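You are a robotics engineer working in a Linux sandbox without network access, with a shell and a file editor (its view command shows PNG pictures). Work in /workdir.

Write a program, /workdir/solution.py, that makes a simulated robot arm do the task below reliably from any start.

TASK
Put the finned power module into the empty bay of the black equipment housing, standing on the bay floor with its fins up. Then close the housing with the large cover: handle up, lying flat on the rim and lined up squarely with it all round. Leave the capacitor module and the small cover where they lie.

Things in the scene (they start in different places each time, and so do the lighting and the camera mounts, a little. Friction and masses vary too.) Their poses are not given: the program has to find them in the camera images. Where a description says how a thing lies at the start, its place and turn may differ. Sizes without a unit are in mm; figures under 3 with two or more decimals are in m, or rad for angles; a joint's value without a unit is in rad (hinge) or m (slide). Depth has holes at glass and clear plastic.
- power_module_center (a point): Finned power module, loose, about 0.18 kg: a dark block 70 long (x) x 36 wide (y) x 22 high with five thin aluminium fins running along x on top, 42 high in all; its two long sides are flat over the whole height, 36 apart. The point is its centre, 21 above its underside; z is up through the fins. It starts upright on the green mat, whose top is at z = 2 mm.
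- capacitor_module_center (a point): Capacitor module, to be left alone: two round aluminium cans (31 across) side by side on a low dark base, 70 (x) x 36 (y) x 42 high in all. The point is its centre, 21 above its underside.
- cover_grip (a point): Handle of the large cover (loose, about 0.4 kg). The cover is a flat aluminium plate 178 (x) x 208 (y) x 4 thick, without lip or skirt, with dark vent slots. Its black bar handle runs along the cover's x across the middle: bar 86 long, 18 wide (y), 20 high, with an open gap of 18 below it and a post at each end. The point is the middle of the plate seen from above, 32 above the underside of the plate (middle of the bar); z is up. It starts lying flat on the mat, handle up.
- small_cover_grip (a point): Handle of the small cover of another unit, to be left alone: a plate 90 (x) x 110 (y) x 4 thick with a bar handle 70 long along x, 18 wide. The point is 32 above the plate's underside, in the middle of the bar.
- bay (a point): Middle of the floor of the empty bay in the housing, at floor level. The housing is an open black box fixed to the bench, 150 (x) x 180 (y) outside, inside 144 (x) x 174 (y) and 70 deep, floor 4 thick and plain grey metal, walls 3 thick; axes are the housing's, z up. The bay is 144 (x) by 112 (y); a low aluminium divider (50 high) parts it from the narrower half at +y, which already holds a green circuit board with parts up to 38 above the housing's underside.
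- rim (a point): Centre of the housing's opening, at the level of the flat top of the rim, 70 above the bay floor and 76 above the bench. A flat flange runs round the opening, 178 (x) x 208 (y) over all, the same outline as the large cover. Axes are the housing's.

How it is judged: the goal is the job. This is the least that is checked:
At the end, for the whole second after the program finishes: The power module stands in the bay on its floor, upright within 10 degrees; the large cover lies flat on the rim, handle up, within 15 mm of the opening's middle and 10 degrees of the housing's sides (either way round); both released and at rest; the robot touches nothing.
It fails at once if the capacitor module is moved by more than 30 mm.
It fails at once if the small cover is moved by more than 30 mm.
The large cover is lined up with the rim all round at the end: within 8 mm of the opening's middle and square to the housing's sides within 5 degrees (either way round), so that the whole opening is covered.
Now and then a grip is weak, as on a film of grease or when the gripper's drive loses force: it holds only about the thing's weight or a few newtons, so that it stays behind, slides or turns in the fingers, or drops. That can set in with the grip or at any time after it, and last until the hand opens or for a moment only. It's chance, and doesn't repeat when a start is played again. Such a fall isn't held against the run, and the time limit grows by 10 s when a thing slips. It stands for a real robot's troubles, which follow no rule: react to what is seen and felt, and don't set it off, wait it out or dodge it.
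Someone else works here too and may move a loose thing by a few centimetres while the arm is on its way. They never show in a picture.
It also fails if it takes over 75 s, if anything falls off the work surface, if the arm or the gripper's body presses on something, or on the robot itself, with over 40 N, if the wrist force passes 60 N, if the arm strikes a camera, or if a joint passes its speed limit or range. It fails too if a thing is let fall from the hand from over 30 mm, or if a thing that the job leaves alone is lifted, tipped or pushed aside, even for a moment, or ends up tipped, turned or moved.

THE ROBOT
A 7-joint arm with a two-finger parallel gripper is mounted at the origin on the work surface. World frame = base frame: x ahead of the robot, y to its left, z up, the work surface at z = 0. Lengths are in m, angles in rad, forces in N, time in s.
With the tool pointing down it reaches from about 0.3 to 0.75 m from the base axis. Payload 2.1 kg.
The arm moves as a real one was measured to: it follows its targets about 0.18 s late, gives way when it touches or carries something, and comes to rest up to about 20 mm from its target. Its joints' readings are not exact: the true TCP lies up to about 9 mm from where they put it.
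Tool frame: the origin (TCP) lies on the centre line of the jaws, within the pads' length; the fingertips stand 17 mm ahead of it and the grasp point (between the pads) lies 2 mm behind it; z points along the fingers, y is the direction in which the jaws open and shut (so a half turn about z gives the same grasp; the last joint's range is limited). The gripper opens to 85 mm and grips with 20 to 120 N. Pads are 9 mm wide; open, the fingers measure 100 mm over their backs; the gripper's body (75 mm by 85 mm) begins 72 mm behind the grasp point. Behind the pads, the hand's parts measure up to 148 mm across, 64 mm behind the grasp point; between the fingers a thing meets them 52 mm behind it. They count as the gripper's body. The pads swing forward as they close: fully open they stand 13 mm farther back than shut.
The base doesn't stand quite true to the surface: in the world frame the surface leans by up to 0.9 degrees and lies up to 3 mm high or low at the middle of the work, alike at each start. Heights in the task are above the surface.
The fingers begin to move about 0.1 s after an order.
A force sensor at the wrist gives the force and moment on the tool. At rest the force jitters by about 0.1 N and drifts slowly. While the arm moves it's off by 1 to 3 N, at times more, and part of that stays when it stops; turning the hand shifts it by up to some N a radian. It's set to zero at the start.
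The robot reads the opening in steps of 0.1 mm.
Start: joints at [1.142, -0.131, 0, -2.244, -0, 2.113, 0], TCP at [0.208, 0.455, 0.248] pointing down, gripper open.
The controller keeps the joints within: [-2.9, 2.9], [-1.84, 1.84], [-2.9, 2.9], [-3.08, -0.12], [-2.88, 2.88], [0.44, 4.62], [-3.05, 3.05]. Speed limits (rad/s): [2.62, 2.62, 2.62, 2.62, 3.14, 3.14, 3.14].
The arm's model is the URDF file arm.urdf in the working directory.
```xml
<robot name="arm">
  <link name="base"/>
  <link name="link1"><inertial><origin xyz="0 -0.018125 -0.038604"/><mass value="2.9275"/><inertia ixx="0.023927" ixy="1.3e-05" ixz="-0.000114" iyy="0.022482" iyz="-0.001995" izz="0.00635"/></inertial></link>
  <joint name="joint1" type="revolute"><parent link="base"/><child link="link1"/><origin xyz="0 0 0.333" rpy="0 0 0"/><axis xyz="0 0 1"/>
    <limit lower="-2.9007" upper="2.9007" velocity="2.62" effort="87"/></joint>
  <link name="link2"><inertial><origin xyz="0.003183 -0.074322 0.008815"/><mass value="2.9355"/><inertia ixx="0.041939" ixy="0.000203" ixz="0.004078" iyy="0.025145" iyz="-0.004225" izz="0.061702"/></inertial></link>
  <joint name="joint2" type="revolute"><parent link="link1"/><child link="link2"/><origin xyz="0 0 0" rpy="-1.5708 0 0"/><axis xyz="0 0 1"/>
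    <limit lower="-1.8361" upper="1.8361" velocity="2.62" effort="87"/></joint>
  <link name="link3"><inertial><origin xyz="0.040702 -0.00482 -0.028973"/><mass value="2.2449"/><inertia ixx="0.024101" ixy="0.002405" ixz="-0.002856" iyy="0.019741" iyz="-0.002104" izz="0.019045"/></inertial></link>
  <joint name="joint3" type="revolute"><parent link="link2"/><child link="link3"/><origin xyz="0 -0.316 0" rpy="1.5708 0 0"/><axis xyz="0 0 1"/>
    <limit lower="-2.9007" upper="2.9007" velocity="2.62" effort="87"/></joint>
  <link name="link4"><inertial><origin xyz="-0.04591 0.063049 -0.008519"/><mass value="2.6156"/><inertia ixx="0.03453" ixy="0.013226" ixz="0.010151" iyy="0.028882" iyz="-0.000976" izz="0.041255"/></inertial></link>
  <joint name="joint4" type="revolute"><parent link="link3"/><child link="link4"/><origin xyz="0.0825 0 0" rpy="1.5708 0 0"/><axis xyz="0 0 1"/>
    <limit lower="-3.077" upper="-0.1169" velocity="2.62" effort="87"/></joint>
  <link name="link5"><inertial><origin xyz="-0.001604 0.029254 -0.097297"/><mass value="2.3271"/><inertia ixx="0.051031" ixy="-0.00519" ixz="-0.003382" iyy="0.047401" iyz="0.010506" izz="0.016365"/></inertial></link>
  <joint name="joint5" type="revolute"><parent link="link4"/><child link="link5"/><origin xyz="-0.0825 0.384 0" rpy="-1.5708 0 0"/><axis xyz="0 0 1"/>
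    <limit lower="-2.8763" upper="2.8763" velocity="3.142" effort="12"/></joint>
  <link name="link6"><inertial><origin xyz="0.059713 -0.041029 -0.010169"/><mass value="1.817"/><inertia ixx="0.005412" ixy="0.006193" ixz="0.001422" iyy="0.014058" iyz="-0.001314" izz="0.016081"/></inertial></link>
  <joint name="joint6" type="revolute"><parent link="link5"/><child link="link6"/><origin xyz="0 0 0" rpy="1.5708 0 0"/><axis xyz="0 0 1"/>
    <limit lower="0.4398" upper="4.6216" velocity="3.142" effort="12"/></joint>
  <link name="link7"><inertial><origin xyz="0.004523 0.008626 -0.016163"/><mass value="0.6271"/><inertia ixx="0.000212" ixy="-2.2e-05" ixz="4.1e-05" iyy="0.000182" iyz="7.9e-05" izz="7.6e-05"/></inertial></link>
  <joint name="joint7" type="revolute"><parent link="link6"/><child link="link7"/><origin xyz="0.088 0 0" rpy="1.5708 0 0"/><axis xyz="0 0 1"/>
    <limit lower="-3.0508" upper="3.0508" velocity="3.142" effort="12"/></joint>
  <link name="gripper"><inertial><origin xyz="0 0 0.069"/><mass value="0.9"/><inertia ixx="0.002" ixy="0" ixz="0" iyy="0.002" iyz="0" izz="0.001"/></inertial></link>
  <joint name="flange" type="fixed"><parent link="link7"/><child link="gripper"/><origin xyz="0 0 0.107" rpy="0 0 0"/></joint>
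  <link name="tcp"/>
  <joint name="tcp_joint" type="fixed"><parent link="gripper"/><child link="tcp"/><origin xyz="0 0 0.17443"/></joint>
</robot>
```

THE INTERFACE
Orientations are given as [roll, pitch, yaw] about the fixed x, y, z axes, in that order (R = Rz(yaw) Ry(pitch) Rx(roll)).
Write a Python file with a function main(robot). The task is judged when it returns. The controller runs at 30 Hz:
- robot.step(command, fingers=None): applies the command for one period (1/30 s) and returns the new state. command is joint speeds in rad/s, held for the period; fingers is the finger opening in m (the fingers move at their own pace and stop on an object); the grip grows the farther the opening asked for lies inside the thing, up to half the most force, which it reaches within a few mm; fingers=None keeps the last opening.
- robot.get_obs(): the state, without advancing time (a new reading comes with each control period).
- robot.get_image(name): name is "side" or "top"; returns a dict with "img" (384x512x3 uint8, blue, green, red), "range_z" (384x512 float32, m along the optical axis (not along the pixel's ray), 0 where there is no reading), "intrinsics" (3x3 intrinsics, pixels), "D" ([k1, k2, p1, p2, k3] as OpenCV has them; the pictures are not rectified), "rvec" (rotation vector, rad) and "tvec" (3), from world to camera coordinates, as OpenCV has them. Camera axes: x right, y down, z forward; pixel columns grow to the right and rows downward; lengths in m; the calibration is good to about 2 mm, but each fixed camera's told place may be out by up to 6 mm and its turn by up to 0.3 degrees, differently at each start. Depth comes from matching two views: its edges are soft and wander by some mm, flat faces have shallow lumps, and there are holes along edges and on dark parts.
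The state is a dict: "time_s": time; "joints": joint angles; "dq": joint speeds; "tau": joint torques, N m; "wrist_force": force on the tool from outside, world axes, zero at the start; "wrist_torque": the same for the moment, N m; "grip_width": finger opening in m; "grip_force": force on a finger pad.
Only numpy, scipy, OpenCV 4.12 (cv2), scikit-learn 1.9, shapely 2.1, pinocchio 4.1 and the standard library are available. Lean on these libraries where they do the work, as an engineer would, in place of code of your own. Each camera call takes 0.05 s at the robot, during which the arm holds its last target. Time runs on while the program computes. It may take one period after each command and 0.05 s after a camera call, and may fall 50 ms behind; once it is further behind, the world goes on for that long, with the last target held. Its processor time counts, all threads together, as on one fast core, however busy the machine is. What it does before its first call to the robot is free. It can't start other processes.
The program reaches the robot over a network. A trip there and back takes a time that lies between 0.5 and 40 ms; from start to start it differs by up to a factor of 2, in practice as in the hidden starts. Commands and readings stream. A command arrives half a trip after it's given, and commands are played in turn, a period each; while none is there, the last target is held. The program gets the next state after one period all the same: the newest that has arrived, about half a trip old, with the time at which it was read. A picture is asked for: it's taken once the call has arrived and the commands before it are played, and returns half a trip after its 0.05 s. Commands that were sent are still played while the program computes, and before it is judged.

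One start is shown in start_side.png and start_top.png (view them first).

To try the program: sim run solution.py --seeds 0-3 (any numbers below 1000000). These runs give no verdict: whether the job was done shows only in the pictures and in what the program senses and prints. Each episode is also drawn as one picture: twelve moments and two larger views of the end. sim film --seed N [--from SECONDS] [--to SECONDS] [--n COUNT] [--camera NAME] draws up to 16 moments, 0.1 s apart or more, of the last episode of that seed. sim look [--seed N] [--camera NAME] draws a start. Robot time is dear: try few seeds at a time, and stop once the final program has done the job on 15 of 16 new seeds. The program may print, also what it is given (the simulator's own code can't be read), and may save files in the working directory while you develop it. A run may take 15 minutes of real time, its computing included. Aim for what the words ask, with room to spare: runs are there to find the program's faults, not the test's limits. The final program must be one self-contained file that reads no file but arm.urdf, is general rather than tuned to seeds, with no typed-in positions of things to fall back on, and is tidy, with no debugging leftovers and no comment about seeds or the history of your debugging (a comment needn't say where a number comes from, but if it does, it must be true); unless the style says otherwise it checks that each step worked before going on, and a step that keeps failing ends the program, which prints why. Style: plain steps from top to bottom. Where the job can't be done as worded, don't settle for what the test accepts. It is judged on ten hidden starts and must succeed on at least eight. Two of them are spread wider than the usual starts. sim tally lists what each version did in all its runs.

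View /workdir/start_side.png

View /workdir/start_top.png

```bash
cd /workdir; ls -la; sim --help; sim run --help; sim film --help; sim look --help; nproc; python --version
```

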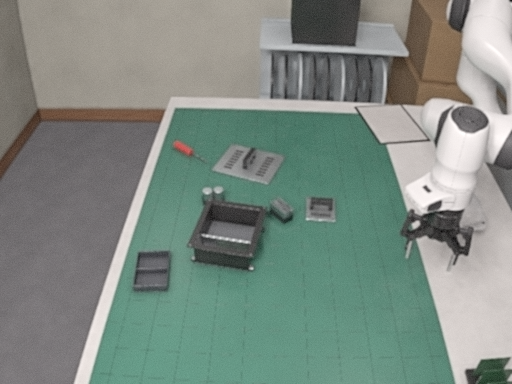

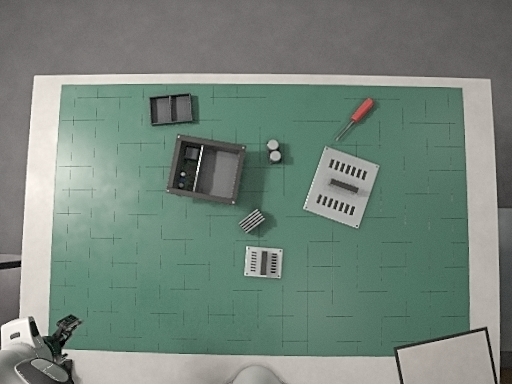

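```text
total 536
drwxr-xr-x  3 agent agent   4096 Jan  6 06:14 .
drwxr-xr-x 23 root  root    4096 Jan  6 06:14 ..
-rw-r--r--  1 agent agent   3549 Jan  1  1970 arm.urdf
drwxr-xr-x  2 agent agent   4096 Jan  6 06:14 pics
-rw-r--r--  1 agent agent 275287 Jan  1  1970 start_side.png
-rw-r--r--  1 agent agent 250753 Jan  1  1970 start_top.png
usage: sim [-h] {run,look,film,tally} ...

positional arguments:
  {run,look,film,tally}

options:
  -h, --help            show this help message and exit
usage: sim run [-h] [--seeds SEEDS] [--film] program

positional arguments:
  program

options:
  -h, --help     show this help message and exit
  --seeds SEEDS
  --film
usage: sim film [-h] [--seed SEED] [--from START] [--to STOP] [--n N]
                [--camera CAMERA]

options:
  -h, --help       show this help message and exit
  --seed SEED
  --from START
  --to STOP
  --n N
  --camera CAMERA
usage: sim look [-h] [--seed SEED] [--camera CAMERA]

options:
  -h, --help       show this help message and exit
  --seed SEED
  --camera CAMERA
4
Python 3.13.15
```

```bash
cd /workdir; mkdir -p data; cat > cap.py <<'E'
import numpy as np, pickle, time, os
def main(robot):
    o=robot.get_obs(); print(o)
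    fr={'top':[],'side':[]}
    for i in range(4):
        for n in fr:
            fr[n].append(robot.get_image(n))
    print(robot.get_obs()['time_s'])
    for n in fr: print(n,{k:v for k,v in fr[n][0].items() if k not in('img','range_z')})
    k=len(os.listdir('data'))
    pickle.dump(fr,open('data/c%d_%d.pkl'%(k,int(time.time()*1000)%100000),'wb'))
E
time sim run cap.py --seeds 0-3; ls data pics; cat arm.urdf | tail -5
```

```text
seed 0: ran (1.71 s)
  peaks (forces smoothed over 0.04 s; joint_speed as a share of its limit): {'wrist_N': 0.06, 'joint_speed': 0.0}
  printed:
    {'time_s': 0.0, 'joints': array([ 1.14197328e+00, -1.24995093e-01,  5.18829276e-05, -2.24335552e+00,
            1.55210617e-08,  2.11235940e+00,  5.11934113e-05]), 'dq': array([-6.09371710e-04, -5.75137308e-04, -1.13272797e-03, -1.79661169e-04,
            7.99152195e-05,  1.11317040e-03, -3.57539665e-05]), 'tau': array([ -0.28533535, -27.31097849,  -0.41176212,  23.68384505,
             0.67497911,   2.55081368,   0.03537216]), 'wrist_force': array([0., 0., 0.]), 'wrist_torque': array([-0.00317701, -0.00205501, -0.00477873]), 'grip_force': 0.0, 'grip_width': 0.085407}
    0.4083
    top {'intrinsics': array([[397.66713456,   0.        , 252.99073287],
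           [  0.        , 397.66713456, 196.82698798],
           [  0.        ,   0.        ,   1.        ]]), 'D': array([-0.0766448,  0.       ,  0.       ,  0.       ,  0.       ]), 'rvec': array([ 2.16791351, -2.18346063,  0.10530436]), 'tvec': array([0.0035501 , 0.59701472, 1.16508554])}
    side {'intrinsics': array([[504.77140422,   0.        , 258.08300061],
           [  0.        , 504.77140422, 189.21715989],
           [  0.        ,   0.        ,   1.        ]]), 'D': array([-0.22947633,  0.        ,  0.        ,  0.        ,  0.        ]), 'rvec': array([-0.08861297,  2.810741  , -1.39357246]), 'tvec': array([0.58938906, 0.09033601, 1.52084296])}
seed 1: ran (1.71 s)
  peaks (forces smoothed over 0.04 s; joint_speed as a share of its limit): {'wrist_N': 0.06, 'joint_speed': 0.0}
  printed:
    {'time_s': 0.0, 'joints': array([ 1.14200606e+00, -1.24965048e-01,  6.16286300e-06, -2.24338816e+00,
            9.27657054e-06,  2.11244612e+00, -1.36063656e-05]), 'dq': array([-0.00050882, -0.00031978,  0.00017911,  0.00041517,  0.00016623,
            0.00059125,  0.00016124]), 'tau': array([ -0.28179564, -27.28463969,  -0.3991001 ,  23.71519845,
             0.69844139,   2.56092962,   0.03495976]), 'wrist_force': array([0., 0., 0.]), 'wrist_torque': array([ 0.0047157 , -0.01078929,  0.00319212]), 'grip_force': 0.0, 'grip_width': 0.085407}
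    0.4083
    top {'intrinsics': array([[397.66713456,   0.        , 252.99073287],
           [  0.        , 397.66713456, 196.82698798],
           [  0.        ,   0.        ,   1.        ]]), 'D': array([-0.0766448,  0.       ,  0.       ,  0.       ,  0.       ]), 'rvec': array([ 2.1467729 , -2.19050905,  0.11067676]), 'tvec': array([0.02598816, 0.59259449, 1.18228668])}
    side {'intrinsics': array([[504.77140422,   0.        , 258.08300061],
           [  0.        , 504.77140422, 189.21715989],
           [  0.        ,   0.        ,   1.        ]]), 'D': array([-0.22947633,  0.        ,  0.        ,  0.        ,  0.        ]), 'rvec': array([ 0.02388273, -2.80548346,  1.38121293]), 'tvec': array([0.58905189, 0.05877421, 1.54281832])}
seed 2: ran (1.71 s)
  peaks (forces smoothed over 0.04 s; joint_speed as a share of its limit): {'wrist_N': 0.06, 'joint_speed': 0.0}
  printed:
    {'time_s': 0.0, 'joints': array([ 1.14205019e+00, -1.24963926e-01,  2.72481424e-05, -2.24335858e+00,
           -2.63915284e-05,  2.11247242e+00,  8.24214336e-06]), 'dq': array([ 5.06843804e-04, -4.54420430e-05, -1.51216471e-04, -6.80936543e-04,
            8.13450464e-05,  2.40409411e-04, -5.13081623e-05]), 'tau': array([-2.85810512e-01, -2.73088157e+01, -4.38465528e-01,  2.36835578e+01,
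            6.82194911e-01,  2.55260125e+00,  6.88257480e-03]), 'wrist_force': array([0., 0., 0.]), 'wrist_torque': array([ 0.00118763,  0.00619595, -0.00337455]), 'grip_force': 0.0, 'grip_width': 0.085407}
    0.4083
    top {'intrinsics': array([[397.66713456,   0.        , 252.99073287],
           [  0.        , 397.66713456, 196.82698798],
           [  0.        ,   0.        ,   1.        ]]), 'D': array([-0.0766448,  0.       ,  0.       ,  0.       ,  0.       ]), 'rvec': array([ 2.20163101, -2.1662455 ,  0.13598654]), 'tvec': array([-0.00958121,  0.59953185,  1.18936913])}
    side {'intrinsics': array([[504.77140422,   0.        , 258.08300061],
           [  0.        , 504.77140422, 189.21715989],
           [  0.        ,   0.        ,   1.        ]]), 'D': array([-0.22947633,  0.        ,  0.        ,  0.        ,  0.        ]), 'rvec': array([ 0.0880691 , -2.80964792,  1.37530729]), 'tvec': array([0.60774081, 0.08855921, 1.55010733])}
seed 3: ran (1.71 s)
  peaks (forces smoothed over 0.04 s; joint_speed as a share of its limit): {'wrist_N': 0.06, 'joint_speed': 0.0}
  printed:
    {'time_s': 0.0, 'joints': array([ 1.14201839e+00, -1.24969825e-01, -5.49622391e-06, -2.24336231e+00,
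            5.34002245e-05,  2.11242884e+00,  1.85798405e-05]), 'dq': array([ 1.47930842e-04,  9.02622031e-05, -6.98968808e-04, -5.20843735e-04,
           -2.51779158e-04, -3.49037756e-04, -1.40975304e-04]), 'tau': array([ -0.25906976, -27.29756814,  -0.42471433,  23.65950377,
             0.68151015,   2.56788896,   0.04045678]), 'wrist_force': array([0., 0., 0.]), 'wrist_torque': array([-0.0031385 , -0.00436308, -0.00667191]), 'grip_force': 0.0, 'grip_width': 0.085407}
    0.4083
    top {'intrinsics': array([[397.66713456,   0.        , 252.99073287],
           [  0.        , 397.66713456, 196.82698798],
           [  0.        ,   0.        ,   1.        ]]), 'D': array([-0.0766448,  0.       ,  0.       ,  0.       ,  0.       ]), 'rvec': array([ 2.20831244, -2.15800501,  0.06504147]), 'tvec': array([0.01239953, 0.57664578, 1.20637069])}
    side {'intrinsics': array([[504.77140422,   0.        , 258.08300061],
           [  0.        , 504.77140422, 189.21715989],
           [  0.        ,   0.        ,   1.        ]]), 'D': array([-0.22947633,  0.        ,  0.        ,  0.        ,  0.        ]), 'rvec': array([ 0.07688039, -2.79335645,  1.42624621]), 'tvec': array([0.57508961, 0.10661341, 1.53712866])}
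4 run
data:
c0_15313.pkl
c1_15576.pkl
c2_15761.pkl
c3_15909.pkl

pics:
  <link name="gripper"><inertial><origin xyz="0 0 0.069"/><mass value="0.9"/><inertia ixx="0.002" ixy="0" ixz="0" iyy="0.002" iyz="0" izz="0.001"/></inertial></link>
  <joint name="flange" type="fixed"><parent link="link7"/><child link="gripper"/><origin xyz="0 0 0.107" rpy="0 0 0"/></joint>
  <link name="tcp"/>
  <joint name="tcp_joint" type="fixed"><parent link="gripper"/><child link="tcp"/><origin xyz="0 0 0.17443"/></joint>
</robot>

real	0m16.188s
user	0m0.081s
sys	0m0.016s
```

```bash
cd /workdir; cat > v.py <<'E'
import pickle,glob,cv2,numpy as np
from scipy.spatial.transform import Rotation as Ro
def cloud(f,d):
    K=f['intrinsics'];u,v=np.meshgrid(np.arange(512.),np.arange(384.))
    n=cv2.undistortPoints(np.stack([u,v],-1).reshape(-1,1,2),K,f['D']).reshape(384,512,2)
    P=np.dstack([n*d[...,None],d]);R=cv2.Rodrigues(f['rvec'])[0]
    return (P-f['tvec'])@R
for i,fn in enumerate(sorted(glob.glob('data/c*.pkl'))):
    fr=pickle.load(open(fn,'rb'))
    rows=[]
    for n in('top','side'):
        f=fr[n][0]; R=cv2.Rodrigues(f['rvec'])[0]; print(n,-R.T@f['tvec'])
        P=cloud(f,f['range_z']); 
        h=cv2.applyColorMap(np.clip((P[...,2]+.01)/.1*255,0,255).astype('u1'),cv2.COLORMAP_TURBO);h[f['range_z']==0]=255
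        sl=np.s_[80:300,110:410] if n=='top' else np.s_[100:320,100:400]
        rows.append(np.hstack([cv2.resize(x[sl],None,fx=3,fy=3,interpolation=cv2.INTER_NEAREST) for x in(f['img'],h)]))
        D=np.array([g['range_z'] for g in fr[n]]); ok=(D>0).all(0); print(np.median(D.std(0)[ok]), np.array([g['img'] for g in fr[n]]).std(0).mean())
    cv2.imwrite('pics/v%d.png'%i,np.vstack(rows))
E
python v.py
```

View /workdir/pics/v0.png

View /workdir/pics/v2.png

```text
top [0.4806797  0.03187901 1.24179705]
0.0024567717 1.4500180605327988
side [0.55547065 1.20241156 1.01276016]
0.0043900167 2.0331399411183435
top [0.46919142 0.014916   1.23664155]
0.0024268727 1.3914765824129915
side [0.55895215 1.19844829 0.99096876]
0.004073809 2.472364618126338
top [0.48645942 0.00431235 1.21540205]
0.00231955 1.3961046466992044
side [0.55922328 1.18409819 0.97656754]
0.0041440288 2.1939444877570264
top [0.49371898 0.015082   1.24258539]
0.0024023803 1.324899098321124
side [0.53877864 1.2079537  0.97745815]
0.0040722545 2.067929838437341
```

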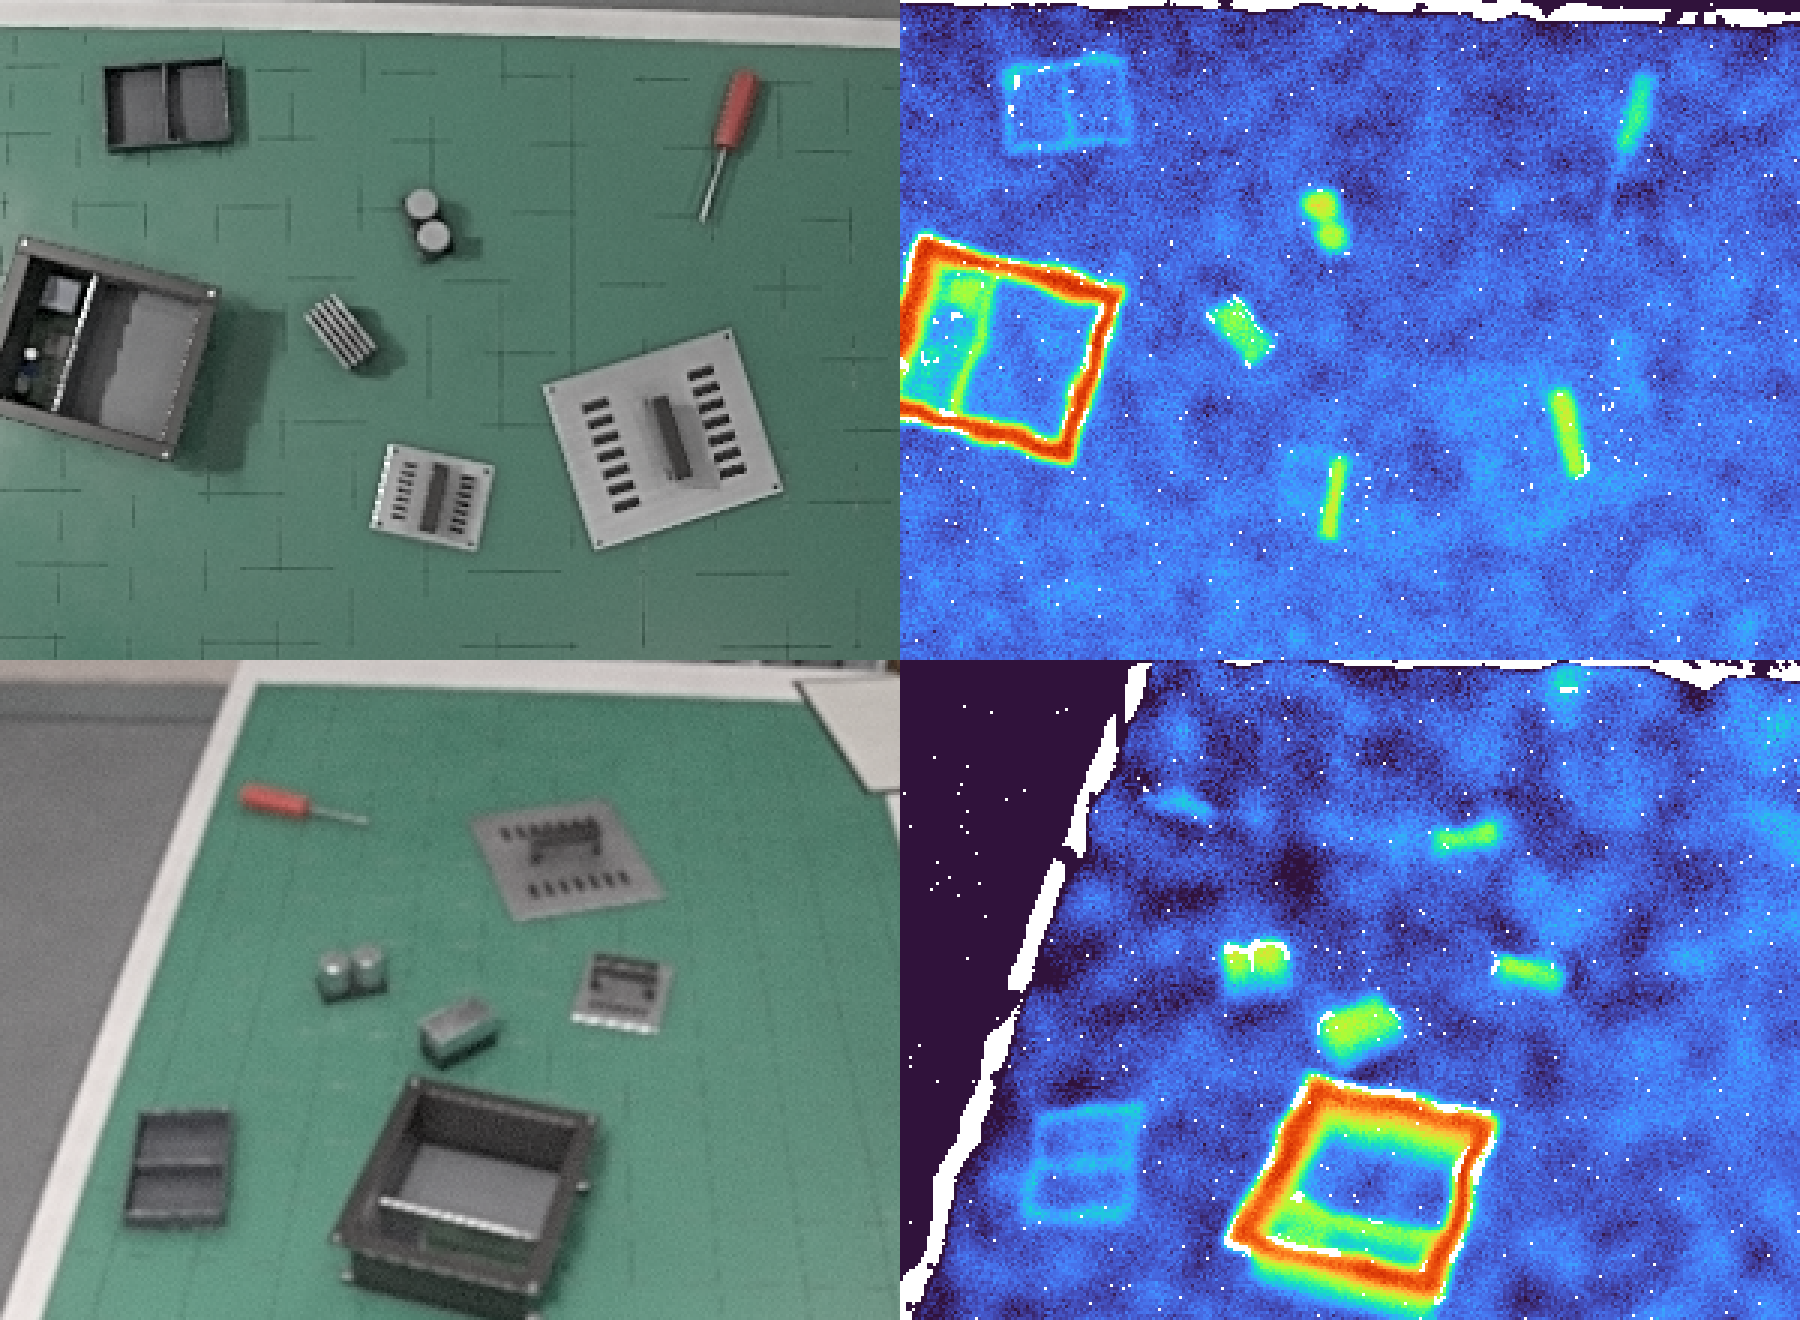

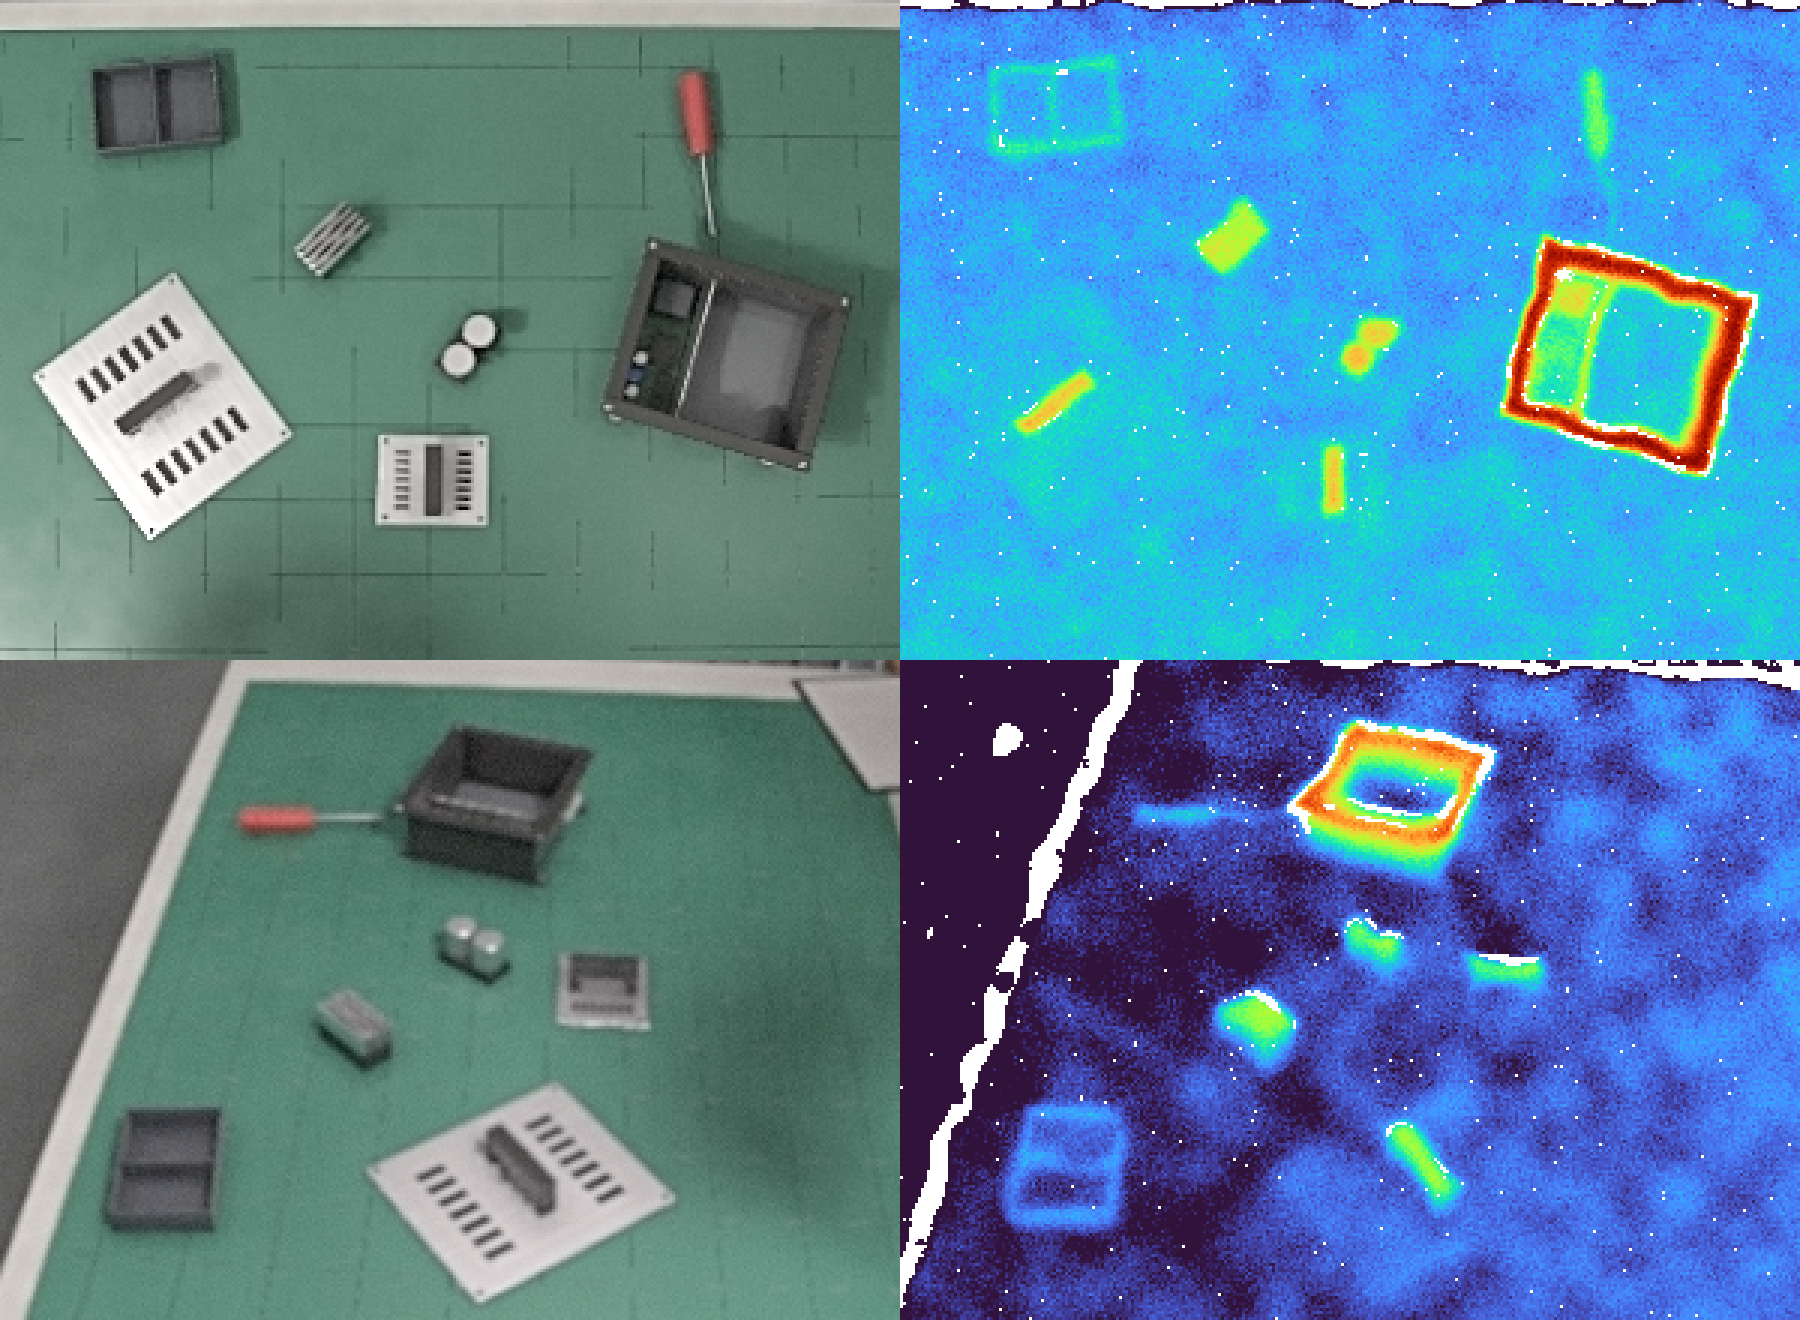

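```bash
cd /workdir; sed -i '/print/d' cap.py; sed -i 's/^    fr={/    robot.get_obs()\n    fr={/' cap.py; cat cap.py; sim run cap.py --seeds 4-15 | grep -c ran; python - <<'E'
import pickle,glob,cv2,numpy as np
fs=sorted(glob.glob('data/c*.pkl'),key=lambda s:int(s[6:].split('_')[0]));print(fs)
ims=[pickle.load(open(f,'rb'))['top'][0]['img'][40:384,30:490] for f in fs]
cv2.imwrite('pics/all.png',np.vstack([np.hstack(ims[i:i+4]) for i in range(0,16,4)]))
E
```

View /workdir/pics/all.png

```text
import numpy as np, pickle, time, os
def main(robot):
    robot.get_obs()
    fr={'top':[],'side':[]}
    for i in range(4):
        for n in fr:
            fr[n].append(robot.get_image(n))
    k=len(os.listdir('data'))
    pickle.dump(fr,open('data/c%d_%d.pkl'%(k,int(time.time()*1000)%100000),'wb'))
12
['data/c0_15313.pkl', 'data/c1_15576.pkl', 'data/c2_15761.pkl', 'data/c3_15909.pkl', 'data/c4_59638.pkl', 'data/c5_60192.pkl', 'data/c6_60458.pkl', 'data/c7_60505.pkl', 'data/c8_72832.pkl', 'data/c9_73623.pkl', 'data/c10_74305.pkl', 'data/c11_74491.pkl', 'data/c12_85379.pkl', 'data/c13_85567.pkl', 'data/c14_86952.pkl', 'data/c15_86963.pkl']
```

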